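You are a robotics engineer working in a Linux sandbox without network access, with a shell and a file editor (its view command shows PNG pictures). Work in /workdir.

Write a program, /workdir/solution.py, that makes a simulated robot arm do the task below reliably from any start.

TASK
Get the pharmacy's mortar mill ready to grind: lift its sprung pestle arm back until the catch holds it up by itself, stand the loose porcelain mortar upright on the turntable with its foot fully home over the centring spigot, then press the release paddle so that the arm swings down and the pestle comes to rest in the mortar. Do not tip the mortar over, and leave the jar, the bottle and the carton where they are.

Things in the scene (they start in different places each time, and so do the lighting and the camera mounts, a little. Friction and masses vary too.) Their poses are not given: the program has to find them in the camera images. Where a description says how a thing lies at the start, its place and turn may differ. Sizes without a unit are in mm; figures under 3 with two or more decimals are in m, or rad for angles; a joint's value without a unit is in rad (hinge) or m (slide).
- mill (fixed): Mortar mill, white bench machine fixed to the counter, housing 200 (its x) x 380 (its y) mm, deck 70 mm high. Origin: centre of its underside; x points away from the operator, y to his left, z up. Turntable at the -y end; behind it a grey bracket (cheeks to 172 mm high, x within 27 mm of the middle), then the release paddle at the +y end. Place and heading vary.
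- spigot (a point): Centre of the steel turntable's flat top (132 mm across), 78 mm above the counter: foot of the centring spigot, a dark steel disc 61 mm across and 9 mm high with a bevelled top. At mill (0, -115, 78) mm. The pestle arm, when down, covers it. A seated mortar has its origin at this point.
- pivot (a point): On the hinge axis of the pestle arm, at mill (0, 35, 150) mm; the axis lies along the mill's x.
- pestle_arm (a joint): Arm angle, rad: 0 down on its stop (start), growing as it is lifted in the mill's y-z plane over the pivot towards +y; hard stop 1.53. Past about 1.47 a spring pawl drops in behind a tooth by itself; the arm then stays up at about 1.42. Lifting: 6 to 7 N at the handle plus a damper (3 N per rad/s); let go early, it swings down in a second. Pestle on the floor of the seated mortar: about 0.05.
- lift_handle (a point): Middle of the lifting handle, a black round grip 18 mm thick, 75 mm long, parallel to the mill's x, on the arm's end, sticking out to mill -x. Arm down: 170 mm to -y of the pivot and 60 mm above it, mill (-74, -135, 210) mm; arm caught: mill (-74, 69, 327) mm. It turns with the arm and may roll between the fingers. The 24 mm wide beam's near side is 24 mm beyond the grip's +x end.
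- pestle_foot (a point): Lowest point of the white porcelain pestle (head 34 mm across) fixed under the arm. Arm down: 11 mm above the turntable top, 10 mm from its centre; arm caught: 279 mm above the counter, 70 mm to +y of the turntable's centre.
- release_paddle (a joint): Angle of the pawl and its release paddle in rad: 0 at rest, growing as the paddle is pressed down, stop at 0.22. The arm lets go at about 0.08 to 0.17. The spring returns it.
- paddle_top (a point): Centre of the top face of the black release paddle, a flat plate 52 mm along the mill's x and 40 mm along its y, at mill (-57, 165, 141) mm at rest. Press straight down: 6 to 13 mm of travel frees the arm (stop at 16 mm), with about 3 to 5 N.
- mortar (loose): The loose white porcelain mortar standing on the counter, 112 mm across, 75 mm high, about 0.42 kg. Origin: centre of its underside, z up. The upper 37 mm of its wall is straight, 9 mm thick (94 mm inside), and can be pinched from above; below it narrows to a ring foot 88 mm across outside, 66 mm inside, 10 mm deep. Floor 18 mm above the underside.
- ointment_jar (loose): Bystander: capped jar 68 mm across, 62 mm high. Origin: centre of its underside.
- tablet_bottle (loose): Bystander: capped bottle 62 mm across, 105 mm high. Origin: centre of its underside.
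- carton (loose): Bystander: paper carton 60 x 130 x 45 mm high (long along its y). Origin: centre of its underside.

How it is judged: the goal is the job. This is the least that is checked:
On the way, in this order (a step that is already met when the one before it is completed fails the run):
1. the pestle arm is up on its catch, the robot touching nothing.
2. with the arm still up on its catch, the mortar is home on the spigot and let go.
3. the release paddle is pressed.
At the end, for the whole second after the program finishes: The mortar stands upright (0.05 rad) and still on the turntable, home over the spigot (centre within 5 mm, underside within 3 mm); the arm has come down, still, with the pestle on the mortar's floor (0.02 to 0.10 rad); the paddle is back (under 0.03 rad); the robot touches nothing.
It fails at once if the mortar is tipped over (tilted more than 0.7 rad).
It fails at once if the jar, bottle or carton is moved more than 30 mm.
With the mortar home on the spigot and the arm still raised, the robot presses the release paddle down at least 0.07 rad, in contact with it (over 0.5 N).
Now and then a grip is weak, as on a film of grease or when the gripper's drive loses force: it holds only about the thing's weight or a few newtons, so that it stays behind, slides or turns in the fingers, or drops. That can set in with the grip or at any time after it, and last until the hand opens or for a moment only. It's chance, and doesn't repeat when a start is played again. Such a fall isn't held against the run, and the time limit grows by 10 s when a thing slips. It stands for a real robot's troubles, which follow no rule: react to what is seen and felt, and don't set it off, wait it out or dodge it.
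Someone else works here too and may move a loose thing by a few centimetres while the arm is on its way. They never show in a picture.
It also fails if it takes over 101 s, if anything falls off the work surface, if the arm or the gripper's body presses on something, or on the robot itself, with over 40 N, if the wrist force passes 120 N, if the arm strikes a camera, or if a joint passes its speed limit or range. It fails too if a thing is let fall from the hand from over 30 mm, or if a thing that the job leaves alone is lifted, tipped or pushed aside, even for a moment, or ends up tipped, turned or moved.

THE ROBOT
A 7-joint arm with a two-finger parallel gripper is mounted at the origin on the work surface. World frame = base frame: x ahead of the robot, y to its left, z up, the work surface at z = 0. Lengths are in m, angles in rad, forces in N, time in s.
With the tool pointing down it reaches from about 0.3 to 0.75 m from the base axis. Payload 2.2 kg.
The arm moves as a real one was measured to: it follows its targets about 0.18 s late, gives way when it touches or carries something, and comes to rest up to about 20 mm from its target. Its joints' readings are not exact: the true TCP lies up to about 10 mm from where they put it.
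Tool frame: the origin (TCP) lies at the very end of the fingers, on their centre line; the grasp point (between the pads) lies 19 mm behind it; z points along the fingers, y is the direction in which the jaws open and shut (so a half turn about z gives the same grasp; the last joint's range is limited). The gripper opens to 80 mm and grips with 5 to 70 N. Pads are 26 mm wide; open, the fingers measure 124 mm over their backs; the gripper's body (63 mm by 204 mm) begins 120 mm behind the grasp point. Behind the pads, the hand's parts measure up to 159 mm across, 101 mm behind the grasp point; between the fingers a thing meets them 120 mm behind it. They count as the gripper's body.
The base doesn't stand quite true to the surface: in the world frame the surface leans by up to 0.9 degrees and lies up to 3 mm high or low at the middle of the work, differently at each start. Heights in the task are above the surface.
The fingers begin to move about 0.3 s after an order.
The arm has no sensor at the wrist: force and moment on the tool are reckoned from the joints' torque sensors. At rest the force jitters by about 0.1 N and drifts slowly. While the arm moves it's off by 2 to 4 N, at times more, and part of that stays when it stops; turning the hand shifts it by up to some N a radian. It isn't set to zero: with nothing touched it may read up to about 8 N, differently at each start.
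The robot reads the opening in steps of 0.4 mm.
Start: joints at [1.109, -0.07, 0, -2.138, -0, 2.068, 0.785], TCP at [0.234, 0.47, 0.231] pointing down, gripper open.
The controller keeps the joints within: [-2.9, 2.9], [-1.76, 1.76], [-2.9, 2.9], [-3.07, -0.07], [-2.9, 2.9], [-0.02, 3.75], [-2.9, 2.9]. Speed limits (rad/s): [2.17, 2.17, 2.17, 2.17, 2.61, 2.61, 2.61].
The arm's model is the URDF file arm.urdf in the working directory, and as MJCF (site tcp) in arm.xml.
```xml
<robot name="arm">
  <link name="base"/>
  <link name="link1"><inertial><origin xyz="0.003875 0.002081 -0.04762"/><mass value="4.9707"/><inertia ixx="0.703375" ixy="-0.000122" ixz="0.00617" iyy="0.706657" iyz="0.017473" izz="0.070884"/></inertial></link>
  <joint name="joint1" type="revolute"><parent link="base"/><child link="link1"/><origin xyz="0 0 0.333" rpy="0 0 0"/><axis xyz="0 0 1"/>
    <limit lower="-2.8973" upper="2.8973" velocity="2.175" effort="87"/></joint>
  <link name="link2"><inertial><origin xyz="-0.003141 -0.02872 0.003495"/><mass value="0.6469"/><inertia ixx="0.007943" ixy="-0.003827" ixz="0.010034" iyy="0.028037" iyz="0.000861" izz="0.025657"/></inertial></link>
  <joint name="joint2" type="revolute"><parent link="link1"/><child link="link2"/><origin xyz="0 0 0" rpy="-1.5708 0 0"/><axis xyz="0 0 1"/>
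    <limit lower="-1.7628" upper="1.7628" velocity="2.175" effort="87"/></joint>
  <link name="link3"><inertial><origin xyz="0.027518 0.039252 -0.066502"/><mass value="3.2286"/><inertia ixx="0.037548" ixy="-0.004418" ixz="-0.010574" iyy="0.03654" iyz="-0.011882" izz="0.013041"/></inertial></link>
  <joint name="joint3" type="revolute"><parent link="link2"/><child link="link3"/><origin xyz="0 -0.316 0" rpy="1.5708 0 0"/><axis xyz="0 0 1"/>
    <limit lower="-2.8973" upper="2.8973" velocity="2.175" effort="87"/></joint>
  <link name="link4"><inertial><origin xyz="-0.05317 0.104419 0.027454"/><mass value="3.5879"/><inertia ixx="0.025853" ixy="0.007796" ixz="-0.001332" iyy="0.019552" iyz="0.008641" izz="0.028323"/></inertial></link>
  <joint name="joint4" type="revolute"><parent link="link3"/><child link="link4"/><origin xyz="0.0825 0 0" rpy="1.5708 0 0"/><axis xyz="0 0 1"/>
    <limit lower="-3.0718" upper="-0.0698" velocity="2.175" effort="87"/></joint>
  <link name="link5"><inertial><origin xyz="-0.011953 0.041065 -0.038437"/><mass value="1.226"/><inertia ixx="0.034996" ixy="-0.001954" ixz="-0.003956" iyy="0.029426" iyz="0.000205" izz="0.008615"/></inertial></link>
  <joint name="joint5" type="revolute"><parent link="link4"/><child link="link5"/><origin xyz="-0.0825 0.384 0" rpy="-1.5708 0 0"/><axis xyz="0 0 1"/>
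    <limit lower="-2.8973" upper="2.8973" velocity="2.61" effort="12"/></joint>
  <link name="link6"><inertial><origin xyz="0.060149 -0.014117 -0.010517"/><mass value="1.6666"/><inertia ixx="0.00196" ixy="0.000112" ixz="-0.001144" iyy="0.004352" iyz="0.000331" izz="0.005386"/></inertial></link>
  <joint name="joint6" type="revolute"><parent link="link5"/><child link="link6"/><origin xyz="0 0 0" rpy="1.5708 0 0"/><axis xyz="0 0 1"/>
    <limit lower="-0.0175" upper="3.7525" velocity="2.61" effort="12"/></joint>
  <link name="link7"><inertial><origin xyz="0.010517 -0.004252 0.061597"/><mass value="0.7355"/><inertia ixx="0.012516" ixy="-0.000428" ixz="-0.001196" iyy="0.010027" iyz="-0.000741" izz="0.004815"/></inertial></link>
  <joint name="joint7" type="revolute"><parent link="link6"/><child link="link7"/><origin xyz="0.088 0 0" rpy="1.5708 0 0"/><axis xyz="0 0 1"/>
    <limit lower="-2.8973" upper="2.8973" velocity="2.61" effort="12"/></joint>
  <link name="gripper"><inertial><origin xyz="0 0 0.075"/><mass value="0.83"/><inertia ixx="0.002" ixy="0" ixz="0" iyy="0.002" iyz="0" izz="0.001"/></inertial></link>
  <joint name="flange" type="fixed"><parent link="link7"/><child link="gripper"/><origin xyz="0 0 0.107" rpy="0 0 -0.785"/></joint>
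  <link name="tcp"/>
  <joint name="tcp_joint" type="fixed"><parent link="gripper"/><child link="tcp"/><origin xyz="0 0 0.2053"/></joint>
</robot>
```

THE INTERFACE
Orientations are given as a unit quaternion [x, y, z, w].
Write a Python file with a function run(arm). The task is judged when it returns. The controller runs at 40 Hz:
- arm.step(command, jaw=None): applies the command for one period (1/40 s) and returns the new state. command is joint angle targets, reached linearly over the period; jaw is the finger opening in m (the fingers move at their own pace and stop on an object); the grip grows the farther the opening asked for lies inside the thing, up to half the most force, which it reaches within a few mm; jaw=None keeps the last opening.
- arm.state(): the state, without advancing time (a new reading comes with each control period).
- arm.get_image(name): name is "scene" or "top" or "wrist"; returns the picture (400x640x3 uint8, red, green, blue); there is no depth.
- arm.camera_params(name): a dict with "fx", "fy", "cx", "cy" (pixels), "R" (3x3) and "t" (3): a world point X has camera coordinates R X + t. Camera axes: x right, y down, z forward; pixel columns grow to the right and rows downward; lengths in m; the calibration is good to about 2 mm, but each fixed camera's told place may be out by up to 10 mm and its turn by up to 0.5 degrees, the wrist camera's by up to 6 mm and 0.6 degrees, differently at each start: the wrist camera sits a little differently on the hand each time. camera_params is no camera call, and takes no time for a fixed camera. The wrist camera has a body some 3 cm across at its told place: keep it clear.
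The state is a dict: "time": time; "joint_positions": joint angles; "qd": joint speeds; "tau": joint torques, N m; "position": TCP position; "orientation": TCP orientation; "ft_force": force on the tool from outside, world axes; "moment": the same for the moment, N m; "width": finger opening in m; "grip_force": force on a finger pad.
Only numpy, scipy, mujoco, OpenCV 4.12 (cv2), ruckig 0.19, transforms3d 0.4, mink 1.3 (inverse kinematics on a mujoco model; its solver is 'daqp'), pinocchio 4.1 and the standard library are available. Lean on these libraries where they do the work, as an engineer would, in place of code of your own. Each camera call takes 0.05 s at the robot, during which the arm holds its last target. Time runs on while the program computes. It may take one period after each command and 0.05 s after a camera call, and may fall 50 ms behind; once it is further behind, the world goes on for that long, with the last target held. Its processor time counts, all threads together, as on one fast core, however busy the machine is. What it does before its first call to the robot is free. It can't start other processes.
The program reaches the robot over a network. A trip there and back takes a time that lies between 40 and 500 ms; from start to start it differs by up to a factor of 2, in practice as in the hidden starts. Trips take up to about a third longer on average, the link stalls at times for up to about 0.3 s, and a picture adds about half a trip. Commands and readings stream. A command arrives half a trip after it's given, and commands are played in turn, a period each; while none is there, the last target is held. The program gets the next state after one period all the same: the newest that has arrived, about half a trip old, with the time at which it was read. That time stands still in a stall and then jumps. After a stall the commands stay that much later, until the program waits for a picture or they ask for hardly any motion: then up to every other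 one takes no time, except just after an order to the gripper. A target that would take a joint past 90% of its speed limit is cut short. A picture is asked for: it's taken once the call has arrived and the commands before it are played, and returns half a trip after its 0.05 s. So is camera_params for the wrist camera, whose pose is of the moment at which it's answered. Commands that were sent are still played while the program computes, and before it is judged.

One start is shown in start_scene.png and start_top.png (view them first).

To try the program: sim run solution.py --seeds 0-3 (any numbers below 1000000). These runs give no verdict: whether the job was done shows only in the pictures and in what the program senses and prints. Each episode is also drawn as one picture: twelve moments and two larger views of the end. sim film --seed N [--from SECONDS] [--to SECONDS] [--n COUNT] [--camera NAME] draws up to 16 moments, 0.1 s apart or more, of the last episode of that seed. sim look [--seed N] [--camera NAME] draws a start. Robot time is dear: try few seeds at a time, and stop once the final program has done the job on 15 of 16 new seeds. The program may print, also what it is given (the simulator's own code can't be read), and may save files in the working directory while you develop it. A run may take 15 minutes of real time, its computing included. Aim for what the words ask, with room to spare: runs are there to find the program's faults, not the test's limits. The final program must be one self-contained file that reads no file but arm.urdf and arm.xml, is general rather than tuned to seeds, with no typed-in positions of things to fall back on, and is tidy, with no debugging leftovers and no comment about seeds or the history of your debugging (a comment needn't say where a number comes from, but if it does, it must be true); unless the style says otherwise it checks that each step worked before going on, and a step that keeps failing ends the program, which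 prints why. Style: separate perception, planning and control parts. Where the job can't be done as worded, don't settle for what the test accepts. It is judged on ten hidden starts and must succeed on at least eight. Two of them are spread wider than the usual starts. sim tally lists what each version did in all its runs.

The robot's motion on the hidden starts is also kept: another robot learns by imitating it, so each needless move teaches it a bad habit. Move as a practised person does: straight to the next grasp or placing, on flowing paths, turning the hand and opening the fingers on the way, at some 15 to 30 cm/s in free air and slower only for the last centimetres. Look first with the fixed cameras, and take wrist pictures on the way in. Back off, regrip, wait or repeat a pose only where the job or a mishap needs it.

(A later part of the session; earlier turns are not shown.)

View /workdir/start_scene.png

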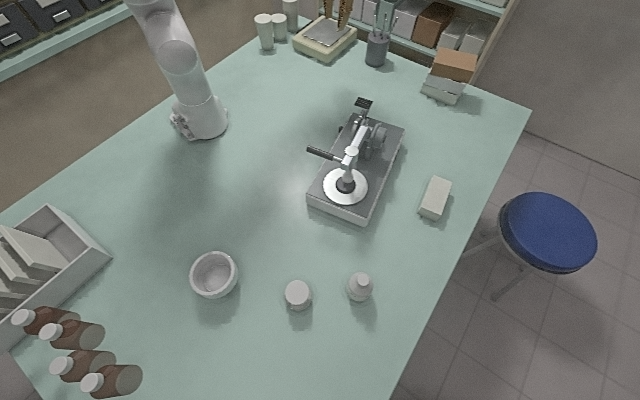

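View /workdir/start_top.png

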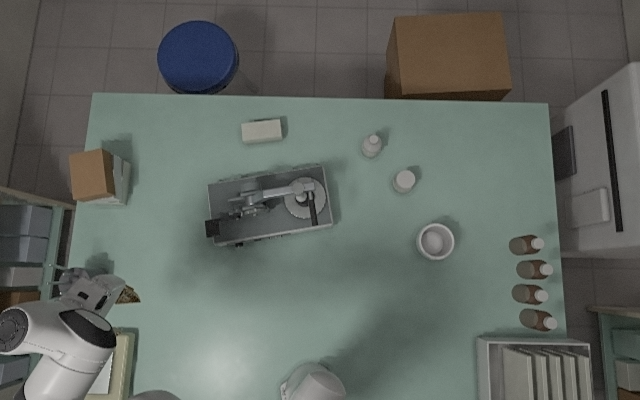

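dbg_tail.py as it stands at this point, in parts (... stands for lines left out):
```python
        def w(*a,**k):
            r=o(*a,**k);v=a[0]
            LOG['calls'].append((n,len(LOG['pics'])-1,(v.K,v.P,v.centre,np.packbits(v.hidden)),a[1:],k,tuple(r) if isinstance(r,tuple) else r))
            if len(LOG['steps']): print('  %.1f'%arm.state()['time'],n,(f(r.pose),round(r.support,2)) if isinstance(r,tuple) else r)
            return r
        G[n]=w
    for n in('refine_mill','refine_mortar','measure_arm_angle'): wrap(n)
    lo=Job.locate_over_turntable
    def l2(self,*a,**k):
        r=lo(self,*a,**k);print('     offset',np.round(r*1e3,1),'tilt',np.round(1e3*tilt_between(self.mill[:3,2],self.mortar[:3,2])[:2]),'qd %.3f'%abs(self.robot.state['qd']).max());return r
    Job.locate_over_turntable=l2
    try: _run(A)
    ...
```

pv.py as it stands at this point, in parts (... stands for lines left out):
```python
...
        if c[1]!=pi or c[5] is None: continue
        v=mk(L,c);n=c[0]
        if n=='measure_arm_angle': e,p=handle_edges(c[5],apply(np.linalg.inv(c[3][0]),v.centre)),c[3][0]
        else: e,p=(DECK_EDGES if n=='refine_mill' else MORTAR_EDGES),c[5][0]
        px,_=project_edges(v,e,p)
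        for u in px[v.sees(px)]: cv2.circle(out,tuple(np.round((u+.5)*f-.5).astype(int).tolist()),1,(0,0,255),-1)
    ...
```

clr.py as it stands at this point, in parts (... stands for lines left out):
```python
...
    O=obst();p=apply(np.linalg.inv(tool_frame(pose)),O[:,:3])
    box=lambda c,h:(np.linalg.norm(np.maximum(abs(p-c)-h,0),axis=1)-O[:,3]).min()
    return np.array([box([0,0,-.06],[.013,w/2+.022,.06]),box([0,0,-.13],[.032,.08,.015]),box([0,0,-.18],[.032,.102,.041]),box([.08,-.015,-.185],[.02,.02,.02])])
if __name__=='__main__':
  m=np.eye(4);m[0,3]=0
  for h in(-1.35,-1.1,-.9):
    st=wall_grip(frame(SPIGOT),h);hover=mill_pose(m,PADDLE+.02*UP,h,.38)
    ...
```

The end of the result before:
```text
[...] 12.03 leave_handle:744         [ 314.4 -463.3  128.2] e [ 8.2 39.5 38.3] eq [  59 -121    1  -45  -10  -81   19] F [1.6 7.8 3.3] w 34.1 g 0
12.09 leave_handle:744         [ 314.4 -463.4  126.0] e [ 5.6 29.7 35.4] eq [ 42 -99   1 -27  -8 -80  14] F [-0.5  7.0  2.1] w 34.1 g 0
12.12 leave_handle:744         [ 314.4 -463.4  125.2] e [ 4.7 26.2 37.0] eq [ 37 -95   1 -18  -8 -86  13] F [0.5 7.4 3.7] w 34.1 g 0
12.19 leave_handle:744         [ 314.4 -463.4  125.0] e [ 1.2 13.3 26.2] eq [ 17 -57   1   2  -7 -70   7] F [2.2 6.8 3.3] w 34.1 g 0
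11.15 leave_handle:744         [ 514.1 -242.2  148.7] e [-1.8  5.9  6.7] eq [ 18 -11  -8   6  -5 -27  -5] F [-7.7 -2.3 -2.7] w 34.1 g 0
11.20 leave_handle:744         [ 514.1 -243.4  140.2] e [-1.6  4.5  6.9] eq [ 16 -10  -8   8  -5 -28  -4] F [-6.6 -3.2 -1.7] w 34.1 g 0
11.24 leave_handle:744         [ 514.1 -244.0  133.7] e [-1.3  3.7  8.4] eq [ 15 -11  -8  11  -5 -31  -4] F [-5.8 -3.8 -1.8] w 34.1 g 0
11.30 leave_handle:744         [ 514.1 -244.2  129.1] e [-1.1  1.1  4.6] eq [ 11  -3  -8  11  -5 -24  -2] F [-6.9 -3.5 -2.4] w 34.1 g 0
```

```bash
cd /workdir; python - <<'E'
s=open('src/1.py').read()
def rep(a,b):
    global s
    assert a in s,a
    s=s.replace(a,b)
def between(a,b,new):
    global s
    i=s.index(a);j=s.index(b,i);s=s[:i]+new+s[j:]
rep("(0.095, 0.185)","(0.094, 0.184)")
rep("SPIGOT_RADIUS, SPIGOT_HEIGHT, TURNTABLE_RADIUS = 0.0305, 0.009, 0.066","SPIGOT_HEIGHT = 0.009\nTURNTABLE_RADIUS = 0.065           # of its top face, inside the chamfer")
rep("RIM_OUTER, RIM_INNER, RIM_Z = 0.056, 0.047, 0.075\n","RIM_OUTER, RIM_INNER, RIM_Z = 0.056, 0.047, 0.075\nWALL_BOTTOM_Z, FOOT_RADIUS = 0.038, 0.044\n")
between("MORTAR_EDGES = ","def finger_edges",'''MORTAR_HULL = np.vstack([circle_edge(z * UP, r, 0, 24)[:, :3]
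                         for z, r in ((RIM_Z, RIM_OUTER), (WALL_BOTTOM_Z, RIM_OUTER), (0.0, FOOT_RADIUS))])


def mortar_edges(eye):
    """The rim and the outline of the straight wall as seen from `eye`, in the mortar's frame."""
    inner, outer, lower = (circle_edge(z * UP, r, 0, 80) for z, r in (
        (RIM_Z, RIM_INNER + 0.0003), (RIM_Z - 0.001, RIM_OUTER - 0.0002), (WALL_BOTTOM_Z, RIM_OUTER)))
    facing = lower[:, 6:9] @ eye - RIM_OUTER
    return np.vstack([inner, outer, lower[facing > 0.008]])


def eye_in(pose, view):
    return apply(np.linalg.inv(pose), view.centre)


''')
between("def search_shift","Fit = namedtuple",'''def shifted(pose, span, step, heights=(0.0,)):
    """Copies of a pose on a level grid around it."""
    ticks = np.arange(-round(span / step), round(span / step) + 1) * step
    shifts = np.stack(np.meshgrid(ticks, ticks, heights), -1).reshape(-1, 3)
    poses = np.tile(pose, (len(shifts), 1, 1))
    poses[:, :3, 3] += shifts
    return poses


def rank_poses(view, edges, poses, reach=2.0):
    """The candidate poses, those with the most edge under the model first."""
    _, normals = project_edges(view, edges, poses[len(poses) // 2])
    pixels = view.project(edges[:, :3] @ poses[:, :3, :3].transpose(0, 2, 1) + poses[:, None, :3, 3])
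    return poses[np.argsort(-saturate(view.contrast(pixels, normals, edges[:, 9], reach)).mean(1))]


''')
rep("handle_edges(angle, apply(np.linalg.inv(prior), view.centre))])\n    start, _ = search_shift(view, edges[::2], prior, span, 0.002, reach=2.0)","handle_edges(angle, eye_in(prior, view))])\n    start = rank_poses(view, edges[::2], shifted(prior, span, 0.002))[0]")
between("def refine_mortar","def measure_arm_angle",'''def refine_mortar(view, prior, sigma, span, heights=(0.0,)):
    start = rank_poses(view, mortar_edges(eye_in(prior, view))[::3], shifted(prior, span, 0.0025, heights))[0]
    return fit_edges(view, mortar_edges(eye_in(start, view)), prior, sigma, start, RIM_Z * UP)


def best_mortar_fit(view, poses):
    """The best fit from the most promising of many rough poses, tilt left free."""
    starts = rank_poses(view, mortar_edges(eye_in(poses[len(poses) // 2], view))[:160:4], poses, reach=3.5)[:8]
    fits = []
    for pose in starts:
        for windows in ((9, 7, 5), (4, 3, 2)):
            fit = fit_edges(view, mortar_edges(eye_in(pose, view)), pose, (0.02, 0.02, 0.02, 0.2, 0.2, 1e-4),
                            about=RIM_Z * UP, windows=windows)
            pose = fit.pose
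        fits.append(fit)
    return max(fits, key=lambda fit: fit.support)


def find_slipped_mortar(view, tool, in_hand):
    """Search for a mortar that has slid or turned in the fingers."""
    turns = np.stack(np.meshgrid(np.linspace(-0.5, 0.5, 13), np.linspace(-0.6, 0.6, 15), 0), -1).reshape(-1, 3)
    turned = np.tile(np.eye(4), (len(turns), 1, 1))
    turned[:, :3, :3] = Rotation.from_rotvec(turns).as_matrix()
    slides = np.array([frame((x, 0, z)) for x in np.linspace(-0.024, 0.024, 9) for z in np.linspace(-0.006, 0.024, 6)])
    pinch = frame(-0.015 * UP)
    return best_mortar_fit(view, (tool @ pinch @ slides[:, None] @ turned @ np.linalg.inv(pinch) @ in_hand).reshape(-1, 4, 4))


def find_fallen_mortar(view, guess, span):
    """Search around a guess for the mortar, standing on the counter or on the mill."""
    return best_mortar_fit(view, shifted(frame(np.r_[guess[:2], 0]), span, span / 30, (0.0, SPIGOT[2])))


''')
rep("eye = apply(np.linalg.inv(mill), view.centre)\n    scores","eye = eye_in(mill, view)\n    scores")
rep("start, _ = search_shift(view, edges, np.eye(4), 0.009, 0.001)","start = rank_poses(view, edges, shifted(np.eye(4), 0.009, 0.001), reach=1.5)[0]")
between("    def obstacles(self","def find_mill",'''    def obstacles(self, mortar):
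        """Places at which something other than the mortar stands."""
        distance = np.linalg.norm(self.xy - mortar[:2, 3], axis=-1)
        level = (np.median(self.green[distance < RIM_INNER]) + np.median(self.green[distance < 0.2])) / 2
        return self.xy[(self.green < level) & (distance > RIM_OUTER + 0.018)]


''')
open('src/1.py','w').write(s)

s=open('src/2.py').read()
rep("HANDLE_OPENING, HANDLE_DEPTH = 0.050, 0.026\n","HANDLE_OPENING, HANDLE_DEPTH = 0.050, 0.031\nHANDLE_CREEP = 0.006                         # the handle works its way outward, per rad of lift\n")
rep("HANDLE_DEPTH - HANDLE_RADIUS * (1 - HANDLE_FOLLOW) * angle","HANDLE_DEPTH - HANDLE_CREEP * angle")
rep("; for the rest the handle rolls outward.",", so that the handle rolls little.")
rep("def lifting_force",'''def angle_of_grip(mill, tool):
    return angle_of_handle(apply(np.linalg.inv(mill) @ tool, -0.02 * UP))


def lifting_force''')
between("def seating_pose","def curve",'''def seating_pose(mill, mortar_in_hand, heading):
    """Hand pose that stands the held mortar on the turntable, as square as the hand may lean."""
    tool = tool_frame(hand_pose(np.zeros(3), heading))
    lean = tilt_between((tool @ mortar_in_hand)[:3, 2], mill[:3, 2])
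    tool = frame(rotvec=lean * min(1.0, PLACING_LEAN / max(np.linalg.norm(lean), 1e-9))) @ tool
    tool[:3, 3] = apply(mill, SPIGOT) - (tool @ mortar_in_hand)[:3, 3]
    return pose_of_tool(tool, heading)


def paddle_press(mill, depth):
    """The hand leans away from the raised arm, which keeps the camera clear of the handle."""
    heading = max(placing_heading(mill), least_heading(apply(mill, PADDLE)) + 0.25)
    return mill_pose(mill, PADDLE - depth * UP, heading - yaw_of(mill), 0.38)


def between(first, last, share, position):
    """A pose at a position, part of the way from one pose's orientation to another's."""
    return np.r_[position, first[3:] + share * (last[3:] - first[3:])]


def route_to_handle(mill):
    hover = backed_off(handle_grip(mill, 0.0), HANDLE_DEPTH + 0.045)
    return [raised(backed_off(hover, 0.02), 0.04), hover]


def route_from_handle(start, mill, hover):
    """Up off the raised handle, then past the pestle to a pose over the mortar."""
    return [backed_off(start, 0.10), between(start, hover, 0.5, apply(mill, (-0.085, -0.12, 0.38))),
            raised(hover, 0.10), hover]


def route_to_turntable(start, mill, mortar, in_hand):
    hover = raised(seating_pose(mill, in_hand, placing_heading(mill)), SPIGOT_HEIGHT + 0.018)
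    lift = CARRY_HEIGHT - mortar[2, 3]
    if on_mill(mill, mortar):
        return [raised(start, 0.03), hover]
    return [raised(start, 0.7 * lift), raised(start, lift + 0.015), raised(hover, 0.035), hover]


def route_to_paddle(start, mill):
    """Up out of the mortar and round the end of the raised handle."""
    hover = paddle_press(mill, -0.03)
    return [raised(start, 0.11), between(start, hover, 0.3, apply(mill, (-0.19, -0.04, 0.28))),
            between(start, hover, 0.9, apply(mill, (-0.18, 0.15, 0.27))), raised(hover, 0.05), hover]


def on_mill(mill, mortar):
    return apply(np.linalg.inv(mill), mortar[:3, 3])[2] > DECK_Z / 2


''')
rep("CARRY_HEIGHT = ","PLACING_LEAN = 0.1            # the most that the hand may lean beside the raised pestle\nCARRY_HEIGHT = ")
between("    JOINT_STIFFNESS =","    FRICTION_SHARE",'''    JOINT_STIFFNESS = np.array([79.0, 53.0, 74.0, 29.5, 70.0, 65.0, 24.6])
    TOOL_STIFFNESS = np.repeat([358.0, 29.5], 3)
    JOINT_DAMPING = np.array([9.6, 9.5, 8.3, 6.3, 6.5, 6.0, 2.6])
    TOOL_DAMPING = np.repeat([20.4, 3.9], 3)
    FRICTION = np.array([1.06, 0.87, 0.77, 0.0, 1.8, 1.44, 1.0])
    FRICTION_PER_LOAD = np.array([0, 0.016, 0, 0.062, 0, 0, 0])
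    BIAS = np.array([-0.5, -0.75, -0.09, 0.66, 0.2, -0.12, 0.05])
    SAG = np.array([0, 0, 1.9, 0, 0, 0])
''')
rep("orientation_cost=0.3)","orientation_cost=[0.3, 0.3, 0.02])")
rep("cost=[0, 0, 0.01, 0, 0, 0, 0]","cost=[0, 0, 1.0, 0, 0, 0, 0]")
rep("min_distance_from_limits=0.1)]","min_distance_from_limits=0.08),\n                       mink.VelocityLimit(self.model, {f\"joint{i + 1}\": 1.7 for i in range(7)})]")
rep('''1.0, "daqp", 1e-5, limits=self.limits)
            self.config.integrate_inplace(step, 1.0)''','''PERIOD / 2, "daqp", 1e-6, limits=self.limits)
            self.config.integrate_inplace(step, PERIOD / 2)''')
rep("jacobian.T @ self.load + inertial","jacobian.T @ (self.SAG + self.load) + inertial")
rep("        torque = self.support + damping @ velocity + self.FRICTION_SHARE * self.FRICTION * self.direction\n","        friction = self.FRICTION + self.FRICTION_PER_LOAD * np.abs(data.qfrc_bias)\n        torque = self.support + damping @ velocity + self.FRICTION_SHARE * friction * self.direction\n")
between("    def follow(self","    def _brake",'''    def follow(self, poses, stop=None, jaw=None, jaw_lead=0.0):
        """Run through timed poses; False if `stop` ended the move early.

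        `jaw` is ordered `jaw_lead` seconds before the end, since the fingers are slow to start.
        """
        previous = self.pose
        for index, pose in enumerate(poses):
            if stop is not None and stop():
                self._brake(self.pose - previous)
                return False
            if jaw is not None and (len(poses) - 1 - index) * PERIOD <= jaw_lead:
                self.jaw = jaw
            previous = self.pose
            self.step(pose)
        return True

''')
rep('''end_speed=None, stop=None):
        return self.follow(timed(curve(self.pose, *poses), speed, end_speed), stop)''','''end_speed=None, **options):
        return self.follow(timed(curve(self.pose, *poses), speed, end_speed), **options)''')
between("    def open(self","    def picture",'''    def open(self, width):
        """Open the fingers, and wait until they are well off what they held."""
        self.jaw, held = width, self.width
        self.wait(lambda: self.width > min(held + 0.008, width - 0.003), 1.5)

''')
between("    @property\n    def still","    def _solve","")
rep("        self.mill = self.mortar = self.counter = self.obstacles = None","        self.mill = self.mortar = self.obstacles = None")
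between("    def run(self):","    def attempt",'''    def run(self):
        robot = self.robot
        self.attempt("find the mill and the mortar", self.survey)
        self.attempt("latch the pestle arm", self.latch_arm, self.back_off_handle)
        robot.move(*route_from_handle(robot.pose, self.mill, self.mortar_hover()), jaw=WALL_OPENING, jaw_lead=1.0)
        self.attempt("seat the mortar", self.seat_mortar, self.return_to_mortar)
        robot.move(*route_to_paddle(robot.pose, self.mill), jaw=0.0, jaw_lead=1.3)
        self.attempt("release the pestle arm", self.release_arm)

''')
between("    def latch_arm","def run(arm)",'''    def latch_arm(self):
        self.grasp_handle()
        self.lift_handle()

    def grasp_handle(self):
        robot = self.robot
        robot.jaw = HANDLE_OPENING
        robot.move(*route_to_handle(self.mill))
        fit = refine_mill(self.wrist_view(), self.mill, (0.01, 0.01, 0.006, 0.012, 0.012, 0.02), 0.03, angle=0.0)
        if fit.support < MILL_SUPPORT:
            raise Mishap("the wrist camera does not find the mill")
        self.mill = fit.pose
        grip = handle_grip(self.mill, 0.0)
        if not robot.move(backed_off(grip, HANDLE_DEPTH + 0.015), grip, speed=0.15, end_speed=APPROACH,
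                          stop=robot.bumped(15), jaw=0.0, jaw_lead=0.4):
            raise Mishap("the fingers struck something")
        robot.trimming = False
        if not 0.01 < robot.close() < 0.024:
            raise Mishap("the handle is not between the fingers")

    def lift_handle(self):
        """Swing the arm to its stop, ease it back on to the catch, let go and see that it stays."""
        robot, mill = self.robot, self.mill

        def bear_and_watch():
            speed = min(np.linalg.norm(robot.velocity), 1.0)
            robot.load[:3] = lifting_force(mill, angle_of_grip(mill, tool_frame(robot.pose)), speed)
            return robot.width < HANDLE_RADIUS

        arc = np.array([handle_grip(mill, angle) for angle in np.linspace(0, ANGLE_STOP + 0.01, 60)])
        if robot.follow(timed(arc, 0.2, APPROACH), stop=bear_and_watch):
            robot.wait(lambda: angle_of_grip(mill, robot.tool) > ANGLE_STOP - 0.04, 0.6)
        robot.load[:] = 0
        if angle_of_grip(mill, robot.tool) < ANGLE_CAUGHT - 0.1 or robot.width < HANDLE_RADIUS:
            robot.open(HANDLE_OPENING)
        else:
            robot.move(handle_grip(mill, ANGLE_CAUGHT), speed=APPROACH, jaw=HANDLE_OPENING, jaw_lead=0.3)
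            robot.open(HANDLE_OPENING)
        robot.trimming = True
        seen = measure_arm_angle(self.wrist_view(), mill, np.arange(1.1, 1.6, 0.005))
        if seen is None or abs(seen - ANGLE_CAUGHT) > 0.07:
            raise Mishap("the arm is not on its catch")

    def back_off_handle(self):
        robot = self.robot
        robot.trimming = True
        robot.open(HANDLE_OPENING)
        robot.move(backed_off(robot.pose, 0.06))

    # ---- the mortar

    def mortar_grip(self, preferred_heading):
        if on_mill(self.mill, self.mortar):
            return wall_grip(self.mortar, placing_heading(self.mill))
        return wall_grip(self.mortar, choose_wall_heading(self.mortar, self.obstacles, preferred_heading))

    def mortar_hover(self):
        return raised(self.mortar_grip(placing_heading(self.mill)), WALL_DEPTH + 0.045)

    def mortar_offset(self):
        return apply(np.linalg.inv(self.mill), self.mortar[:3, 3]) - SPIGOT

    def mortar_is_home(self):
        offset = self.mortar_offset()
        return np.linalg.norm(offset[:2]) < 0.0045 and abs(offset[2]) < 0.003

    def holding_mortar(self):
        return self.robot.jaw == 0 and self.robot.width > 0.004

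    def seat_mortar(self):
        view = self.wrist_view()
        tilt = 0.1 if on_mill(self.mill, self.mortar) else 0.015
        fit = refine_mortar(view, self.mortar, (0.04, 0.04, 0.005, tilt, tilt, 1e-4), 0.07)
        if fit.support < MORTAR_SUPPORT:
            raise Mishap("the wrist camera does not find the mortar")
        self.mortar = fit.pose
        if on_mill(self.mill, self.mortar):
            self.locate_turntable(view)
            if self.mortar_is_home():
                return
        in_hand = self.grasp_mortar()
        self.carry_mortar(in_hand)
        in_hand = self.lower_mortar(in_hand)
        self.let_go_of_mortar(in_hand)

    def grasp_mortar(self):
        """Returns the mortar's pose in the tool frame."""
        robot = self.robot
        grip = self.mortar_grip(robot.pose[3])
        if not robot.move(raised(grip, WALL_DEPTH + 0.035), raised(grip, WALL_DEPTH + 0.02), grip, speed=0.15,
                          end_speed=APPROACH, stop=robot.bumped(12), jaw=0.0, jaw_lead=0.3):
            robot.jaw = WALL_OPENING
            raise Mishap("the fingers struck something")
        robot.trimming = False
        if not 0.005 < robot.close() < 0.018:
            robot.jaw = WALL_OPENING
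            raise Mishap("the mortar's wall is not between the fingers")
        return np.linalg.inv(tool_frame(grip)) @ self.mortar

    def bear_mortar(self, in_hand):
        lever = tool_frame(self.robot.pose)[:3, :3] @ apply(in_hand, RIM_Z / 2 * UP)
        self.robot.load[:] = np.r_[MORTAR_WEIGHT * UP, np.cross(lever, MORTAR_WEIGHT * UP)]

    def carry_mortar(self, in_hand):
        robot = self.robot
        trail = deque([self.mortar], maxlen=8)

        def bear_and_watch():
            self.bear_mortar(in_hand)
            trail.append(robot.tool @ in_hand)
            return not self.holding_mortar()

        robot.trimming = True
        robot.move(*route_to_turntable(robot.pose, self.mill, self.mortar, in_hand),
                   speed=0.25, end_speed=APPROACH, stop=bear_and_watch)
        self.mortar = trail[0]
        if not self.holding_mortar():
            raise Mishap("the mortar slipped out of the fingers")

    def locate_held_mortar(self, in_hand):
        """Measure the mortar and the turntable in one picture, so that the camera's errors cancel."""
        view, tool = self.wrist_view(), self.robot.tool
        fit = refine_mortar(view, tool @ in_hand, (0.01, 0.01, 0.01, 0.05, 0.05, 1e-4), 0.01, (-0.006, -0.003, 0.0, 0.003))
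        if fit.support < MORTAR_SUPPORT + 0.1:
            fit = max(fit, find_slipped_mortar(view, tool, in_hand), key=lambda candidate: candidate.support)
        if fit.support < MORTAR_SUPPORT:
            raise Mishap("the mortar is not at the fingers")
        self.mortar = fit.pose
        self.locate_turntable(view)
        return np.linalg.inv(tool) @ self.mortar

    def locate_turntable(self, view):
        view.hide(apply(self.mortar, MORTAR_HULL), margin=3)
        fit = refine_mill(view, self.mill, (0.008, 0.008, 0.005, 0.008, 0.008, 0.015), 0.018, about=SPIGOT)
        if fit.support < MILL_SUPPORT:
            raise Mishap("the wrist camera does not find the turntable")
        self.mill = fit.pose

    def lower_mortar(self, in_hand):
        """Lower the mortar over the spigot; if it stops on top, look again and correct."""
        robot = self.robot
        for _ in range(3):
            robot.dwell(0.1)
            in_hand = self.locate_held_mortar(in_hand)
            foot = in_hand[:3, 3]
            seat = seating_pose(self.mill, in_hand, robot.pose[3])
            askew = np.linalg.norm(tilt_between((tool_frame(seat) @ in_hand)[:3, 2], self.mill[:3, 2]))
            seat = raised(seat, FOOT_RADIUS * np.sin(askew))
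            self.bear_mortar(in_hand)
            robot.trimming = True
            robot.move(raised(seat, SPIGOT_HEIGHT + 0.004), speed=APPROACH)
            robot.wait(lambda: np.linalg.norm(robot.miss(foot)[:2]) < 0.0015, 0.8)
            robot.trimming = False
            robot.move(raised(seat, -0.003), speed=0.05)
            robot.load[:] = 0
            down = robot.wait(lambda: robot.still and robot.miss(foot)[2] < 0.0065, 0.7)
            if down or askew > 0.05 or not self.holding_mortar():
                break
        return in_hand

    def let_go_of_mortar(self, in_hand):
        robot = self.robot
        robot.open(WALL_OPENING)
        robot.trimming = True
        self.locate_held_mortar(in_hand)
        if not self.mortar_is_home():
            raise Mishap("the mortar is not home on the spigot")

    def return_to_mortar(self):
        """Set down what is still held, find the mortar anew and come back over it."""
        robot = self.robot
        robot.load[:] = 0
        if self.holding_mortar():
            robot.trimming = False
            robot.move(raised(robot.pose, -0.04), speed=0.04, stop=robot.bumped(8))
        robot.trimming = True
        if robot.width > 0.004:
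            robot.open(WALL_OPENING)
        guess = self.mortar[:3, 3]
        for height, span in ((0.22, 0.09), (0.30, 0.2)):
            lookout = hand_pose(np.r_[robot.pose[:2], max(height, robot.pose[2])], robot.pose[3])
            over = np.r_[wall_grip(frame(guess), robot.pose[3])[:2], lookout[2:]]
            robot.jaw = WALL_OPENING
            robot.move(lookout, over)
            fit = find_fallen_mortar(self.wrist_view(), guess, span)
            if fit.support >= MORTAR_SUPPORT and fit.pose[2, 2] > 0.85:
                break
        else:
            raise Failure("the mortar is not standing where it can be picked up")
        self.mortar = fit.pose if on_mill(self.mill, fit.pose) else frame(fit.pose[:3, 3])
        hover = self.mortar_hover()
        robot.move(np.r_[hover[:2], max(robot.pose[2] - 0.03, hover[2]), hover[3:]], hover)

    # ---- the paddle

    def release_arm(self):
        robot = self.robot
        fit = refine_mill(self.wrist_view(), self.mill, (0.008, 0.008, 0.008, 0.01, 0.01, 0.015), 0.016, about=PADDLE)
        if fit.support >= MILL_SUPPORT:
            self.mill = fit.pose
        robot.move(paddle_press(self.mill, -0.012), paddle_press(self.mill, PADDLE_PUSH), speed=0.08, stop=robot.bumped(18))
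        robot.dwell(0.3)
        robot.move(paddle_press(self.mill, -0.03), speed=0.15)
        for _ in range(3):
            robot.dwell(0.4)
            view = self.fixed_view("scene")
            mill = refine_mill(view, self.mill, (0.015, 0.015, 0.005, 0.005, 0.005, 0.02), 0.03).pose
            seen = measure_arm_angle(view, mill, np.arange(-0.1, 1.55, 0.01))
            if seen is not None and seen < 0.12:
                return
            if seen is not None and seen > ANGLE_CAUGHT - 0.1:
                break
        raise Mishap("the arm is not seen to come down")


''')
rep("    def _solve",'''    @property
    def still(self):
        return np.abs(self.state["qd"]).max() < 0.03

    def _solve''')
rep("class Mishap(","MILL_SUPPORT, MORTAR_SUPPORT = 0.35, 0.45     # the least support at which a fit is believed\n\n\nclass Mishap(")
rep("CARRY_HEIGHT = ","PADDLE_PUSH = 0.022           # the paddle's travel, and what the arm gives under its spring\nCARRY_HEIGHT = ")
rep("        robot.move(paddle_press(self.mill, -0.012)","        robot.trimming = False\n        robot.move(paddle_press(self.mill, -0.012)")
rep("-0.03), speed=0.15)\n        for","-0.03), speed=0.15)\n        robot.trimming = True\n        for")
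open('src/2.py','w').write(s)

s=open('dbg_tail.py').read()
rep("'measure_arm_angle'):","'measure_arm_angle','best_mortar_fit'):")
s=s.replace("locate_over_turntable","locate_turntable").replace("np.round(r*1e3,1),'tilt'","np.round(self.mortar_offset()*1e3,1),'tilt'").replace("round(r.support,2)","round(float(r.support),2)")
rep("a[1:],k,","a[1:] if n!='best_mortar_fit' else (),k,")
open('dbg_tail.py','w').write(s)
s=open('pv.py').read()
rep("else MORTAR_EDGES)","else mortar_edges(eye_in(c[5][0],v)))")
open('pv.py','w').write(s)
E
cat src/1.py src/2.py > solution.py
cat > re.py.txt <<'E'
exec(open('pv.py').read().split("if __name__=='__main__':\n    f=")[0])
for s in sys.argv[1:]:
    L=load(s);print('seed',s);mo=None
    for c in L['calls']:
        if c[0] not in('refine_mill','refine_mortar'): continue
        v=mk(L,c);t=time.process_time();r=globals()[c[0]](v,*c[3],**c[4]);t=time.process_time()-t
        print(' ',c[1],L['pics'][c[1]][0],c[0],show(r.pose),'%.2f (was %.2f) %.0fms'%(r.support,c[5][1],t*1e3),end=' ')
        if c[0]=='refine_mortar': mo=(c[1],r.pose)
        elif mo and mo[0]==c[1]: print('OFF',(apply(np.linalg.inv(r.pose),mo[1][:3,3])-SPIGOT)*1e3,tilt_between(r.pose[:3,2],mo[1][:3,2])[:2]*1e3,end='')
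        print()
E
python re.py.txt 0 1 2 8 9
cat > clr2.py <<'E'
exec(open('solution.py').read());exec(open('clr.py').read().split('\n',1)[1].split("if __name__")[0])
import clr
class A:
    def state(s): return dict(joint_positions=np.array([1.109,-.0654,0,-2.138,0,2.068,.785]),position=np.array([.2336,.4694,.2284]),orientation=np.array([.85016738,.52650618,-.0022,.00136]))
rng=np.random.default_rng(0);O_up=obst();O_dn=O_up.copy();O_dn[:45,:3]=PIVOT+Rotation.from_rotvec([1.42,0,0]).apply(O_up[:45,:3]-PIVOT)
W={}
for it in range(40):
    mill=frame((rng.uniform(.48,.63),rng.uniform(.03,.26),0),rng.choice([-.5,-.3,.3,.5])*UP)
    while 1:
        mo=frame((rng.uniform(.3,.7),rng.uniform(-.5,-.12),0))
        if (abs(apply(np.linalg.inv(mill),mo[:3,3])[:2])-HOUSING_HALF).max()>.075 and np.linalg.norm(mo[:2,3])<.76:break
    r=Robot(A());g=wall_grip(mo,choose_wall_heading(mo,np.zeros((0,2)),placing_heading(mill)));ih=np.linalg.inv(tool_frame(g))@mo
    def go(name,P,O,w,skip=0):
        global obst
        obst=lambda:np.c_[apply(mill,O[:,:3]),O[:,3]]
        v=0;e=0;eo=0;c=9;lim=9
        for i,p in enumerate(P):
            q=r._solve(p);v=max(v,abs(q-r.joints).max()*40);r.joints=q;r.pose=p
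            T=r.config.get_transform_frame_to_world('tcp','site').as_matrix();e=max(e,np.linalg.norm(T[:3,3]-p[:3]));eo=max(eo,abs(T-tool_frame(p))[:3,:3].max())
            if i>=skip:c=min(c,clear(p,w).min())
            lim=min(lim,(q-r.model.jnt_range[:,0]).min(),(r.model.jnt_range[:,1]-q).min())
        W.setdefault(name,[]).append((v,e,eo,-c,-lim,len(P)/40))
    mv=lambda ps,s=CRUISE:timed(curve(r.pose,*ps),s)
    go('tohandle',mv(route_to_handle(mill)),O_dn,.05);go('g',mv([handle_grip(mill,0)],.1),O_dn,.05,999)
    go('arc',timed(np.array([handle_grip(mill,a) for a in np.linspace(0,1.54,60)]),.2,.1),O_dn,.02,999);go('g',mv([handle_grip(mill,1.42)],.1),O_dn,.05,999)
    go('from',mv(route_from_handle(r.pose,mill,raised(g,.076))),O_up,.05,22);go('g',mv([g],.15),O_up,.03,999)
    go('carry',mv(route_to_turntable(r.pose,mill,mo,ih),.25),O_up,.01);go('seat',mv([seating_pose(mill,ih,r.pose[3])],.1),O_up,.034)
    go('paddle',mv(route_to_paddle(r.pose,mill)),O_up,.02);go('press',mv([paddle_press(mill,.02)],.1),O_up,.0)
for k,v in W.items(): print(k,np.max(v,0).round(3))
E
python clr2.py
```

```text
seed 0
  1 scene refine_mill [ 573.5  118.1    0.    -0.    -0.  -220.7] 0.06 (was 0.82) 8ms 
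  1 scene refine_mortar [ 651.9 -194.7   -0.     0.    -0.    -0. ] 0.26 (was 0.54) 6ms 
  1 scene refine_mortar [ 654.6 -219.     0.     0.     0.    -0. ] 0.95 (was 1.00) 6ms 
  3 wrist refine_mill [ 559.8   94.5   -1.8   -7.     1.8 -244.2] 0.77 (was 0.77) 26ms 
  5 wrist refine_mortar [ 660.4 -230.5    1.3   -5.2    3.     0. ] 0.84 (was 0.68) 23ms 
  6 wrist refine_mortar [527.2 -17.4 100.6  -3.7  16.2 -16.8] 0.62 (was 0.72) 9ms 
  6 wrist refine_mill [ 565.3   96.     2.5   -1.8    2.8 -239.8] 0.79 (was 0.80) 8ms OFF [-10.3  -4.4  19.8] [-2.1 13.2]
  7 wrist refine_mortar [538.2 -16.4  80.8  -6.9  -1.  -15.1] 0.72 (was 0.75) 12ms 
  7 wrist refine_mill [ 564.7   96.6    1.3   -5.4    1.4 -239.2] 0.84 (was 0.84) 9ms OFF [ 1.  -1.5  0.9] [-1.8 -3. ]
seed 1
  1 scene refine_mill [535.8 198.8  -0.   -0.   -0.  280. ] 0.01 (was 0.64) 7ms 
  1 scene refine_mortar [ 534.9 -385.1   -0.    -0.     0.    -0. ] 0.10 (was 0.97) 6ms 
  1 scene refine_mortar [ 567.8 -411.7   -0.     0.    -0.     0. ] 0.94 (was 1.00) 6ms 
  3 wrist refine_mill [554.9 178.8  -8.  -24.2  13.1 220.2] 0.82 (was 0.49) 24ms 
  5 wrist refine_mortar [ 558.7 -419.    -2.4  -12.4    7.8   -0. ] 0.87 (was 0.58) 27ms 
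  6 wrist refine_mortar [577.9  68.3 102.4 -11.    7.1   2.9] 0.67 (was 0.78) 9ms 
  6 wrist refine_mill [560.4 184.5  -4.4 -11.5  -1.7 222.2] 0.89 (was 0.88) 8ms OFF [-8.6 -3.5 27.4] [ 0.2 10. ]
  7 wrist refine_mortar [586.7  75.7  75.3 -10.4   7.5  10. ] 0.77 (was 0.76) 10ms 
  7 wrist refine_mill [559.2 185.6  -4.8 -14.7   3.2 226.7] 0.94 (was 0.94) 9ms OFF [1.7 0.6 0.4] [4.5 5.9]
  8 scene refine_mill [558.4 190.1  -5.   -4.8   4.9 220.6] 0.90 (was 0.90) 20ms 
seed 2
  1 scene refine_mill [ 559.5  119.     0.    -0.    -0.  -151.5] 0.09 (was 0.80) 8ms 
  1 scene refine_mortar [ 588.2 -147.7    0.    -0.     0.    -0. ] 0.18 (was 0.98) 5ms 
  1 scene refine_mortar [ 561.3 -169.7   -0.    -0.    -0.     0. ] 0.93 (was 1.00) 6ms 
  3 wrist refine_mill [ 539.3   95.6   -7.1  -15.     2.3 -211.4] 0.73 (was 0.76) 22ms 
  5 wrist refine_mortar [ 580.7 -193.9   -3.6   -2.5    8.1   -0. ] 0.92 (was 0.78) 23ms 
  6 wrist refine_mortar [510.8 -14.8  94.6 -16.9  13.4 -36.9] 0.76 (was 0.67) 9ms 
  6 wrist refine_mill [ 546.4   99.1   -3.   -10.3    1.5 -209.8] 0.89 (was 0.89) 8ms OFF [-11.2  -4.8  18.4] [-6.6 11.1]
  7 wrist refine_mortar [523.9 -12.4  75.5  -6.7  -5.2 -40.4] 0.78 (was 0.62) 9ms 
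  7 wrist refine_mill [ 545.3  100.9   -2.6   -4.8    3.2 -205.9] 0.96 (was 0.95) 8ms OFF [ 2.  -0.7 -0.4] [-2.4 -8.7]
  8 scene refine_mill [ 539.   115.1   -0.8   -1.6    1.  -198.7] 0.71 (was 0.71) 19ms 
seed 8
  1 scene refine_mill [544.1 192.1   0.    0.   -0.  118.8] 0.00 (was 0.80) 8ms 
  1 scene refine_mortar [ 369.6 -443.4   -0.     0.    -0.     0. ] 0.09 (was 0.58) 6ms 
  1 scene refine_mortar [ 367.2 -448.4   -0.     0.    -0.     0. ] 0.91 (was 0.94) 6ms 
  3 wrist refine_mill [545.3 181.6  -9.8 -31.6   6.7 138.1] 0.80 (was 0.51) 24ms 
  5 wrist refine_mortar [ 360.5 -439.2   -2.6   -9.4   10.1    0. ] 0.97 (was 0.86) 23ms 
  6 wrist refine_mortar [560.   70.4 103.4 -19.4   3.6  16.6] 0.89 (was 0.79) 9ms 
  6 wrist refine_mill [551.4 188.8  -5.9 -20.9 -11.2 141.2] 0.91 (was 0.92) 8ms OFF [-7.1 -5.7 28.8] [ 0.6 16.1]
  7 wrist refine_mortar [567.8  77.6  74.3 -13.6  -3.   15.9] 0.90 (was 0.81) 10ms 
  7 wrist refine_mill [550.3 190.3  -5.8 -18.9 -10.2 144.1] 0.97 (was 0.96) 9ms OFF [ 1.8 -0.6 -0.2] [4.6 8.4]
  8 scene refine_mill [556.5 192.1  -6.8 -12.4  -9.3 142.5] 0.79 (was 0.80) 21ms 
  9 scene refine_mill [556.5 192.2  -6.9 -12.3  -9.5 142.3] 0.80 (was 0.81) 18ms 
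  10 scene refine_mill [556.6 192.1  -6.7 -12.3  -9.5 142.6] 0.85 (was 0.84) 19ms 
seed 9
  1 scene refine_mill [577.4  98.5  -0.    0.    0.  171. ] 0.16 (was 0.75) 7ms 
  1 scene refine_mortar [ 580.4 -245.     0.     0.    -0.     0. ] 0.25 (was 0.59) 6ms 
  1 scene refine_mortar [ 552.9 -222.    -0.    -0.    -0.     0. ] 0.96 (was 1.00) 5ms 
  3 wrist refine_mill [573.   93.8  -5.    4.3   5.1 140.6] 0.57 (was 0.72) 24ms 
  5 wrist refine_mortar [ 538.  -247.6   -2.1   -6.     3.8   -0. ] 0.84 (was 0.61) 24ms 
  6 wrist refine_mortar [586.6 -21.   96.5 -49.1  18.7  14.2] 0.74 (was 0.78) 9ms 
  6 wrist refine_mill [576.7  95.4  -5.5 -27.9  13.7 138.9] 0.91 (was 0.90) 8ms OFF [-7.9 -4.3 20.7] [-20.5   6.6]
  7 wrist refine_mortar [593.4 -16.1  74.  -26.6   0.4  13.7] 0.75 (was 0.68) 9ms 
  7 wrist refine_mill [575.9  96.9  -5.4 -25.8  14.5 140.6] 0.78 (was 0.77) 8ms OFF [ 0.2 -1.2 -1.4] [  0.1 -12.4]
  8 scene refine_mill [568.2 109.2   1.4 -22.8  16.  143.2] 0.62 (was 0.63) 20ms 
tohandle [ 1.7    0.     0.    -0.029 -0.164  2.9  ]
g [ 1.7    0.142  0.386 -9.    -0.08   1.1  ]
arc [ 1.7    0.011  0.03  -9.    -0.138  1.925]
from [ 1.7    0.163  0.409 -0.024 -0.08   3.65 ]
carry [ 1.7    0.178  0.506 -0.019 -0.08   3.25 ]
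seat [ 0.292  0.154  0.471 -0.019 -0.08   0.625]
paddle [ 1.7    0.154  0.471 -0.015 -0.08   2.4  ]
press [ 0.745  0.021  0.07  -0.035 -0.08   0.825]
```

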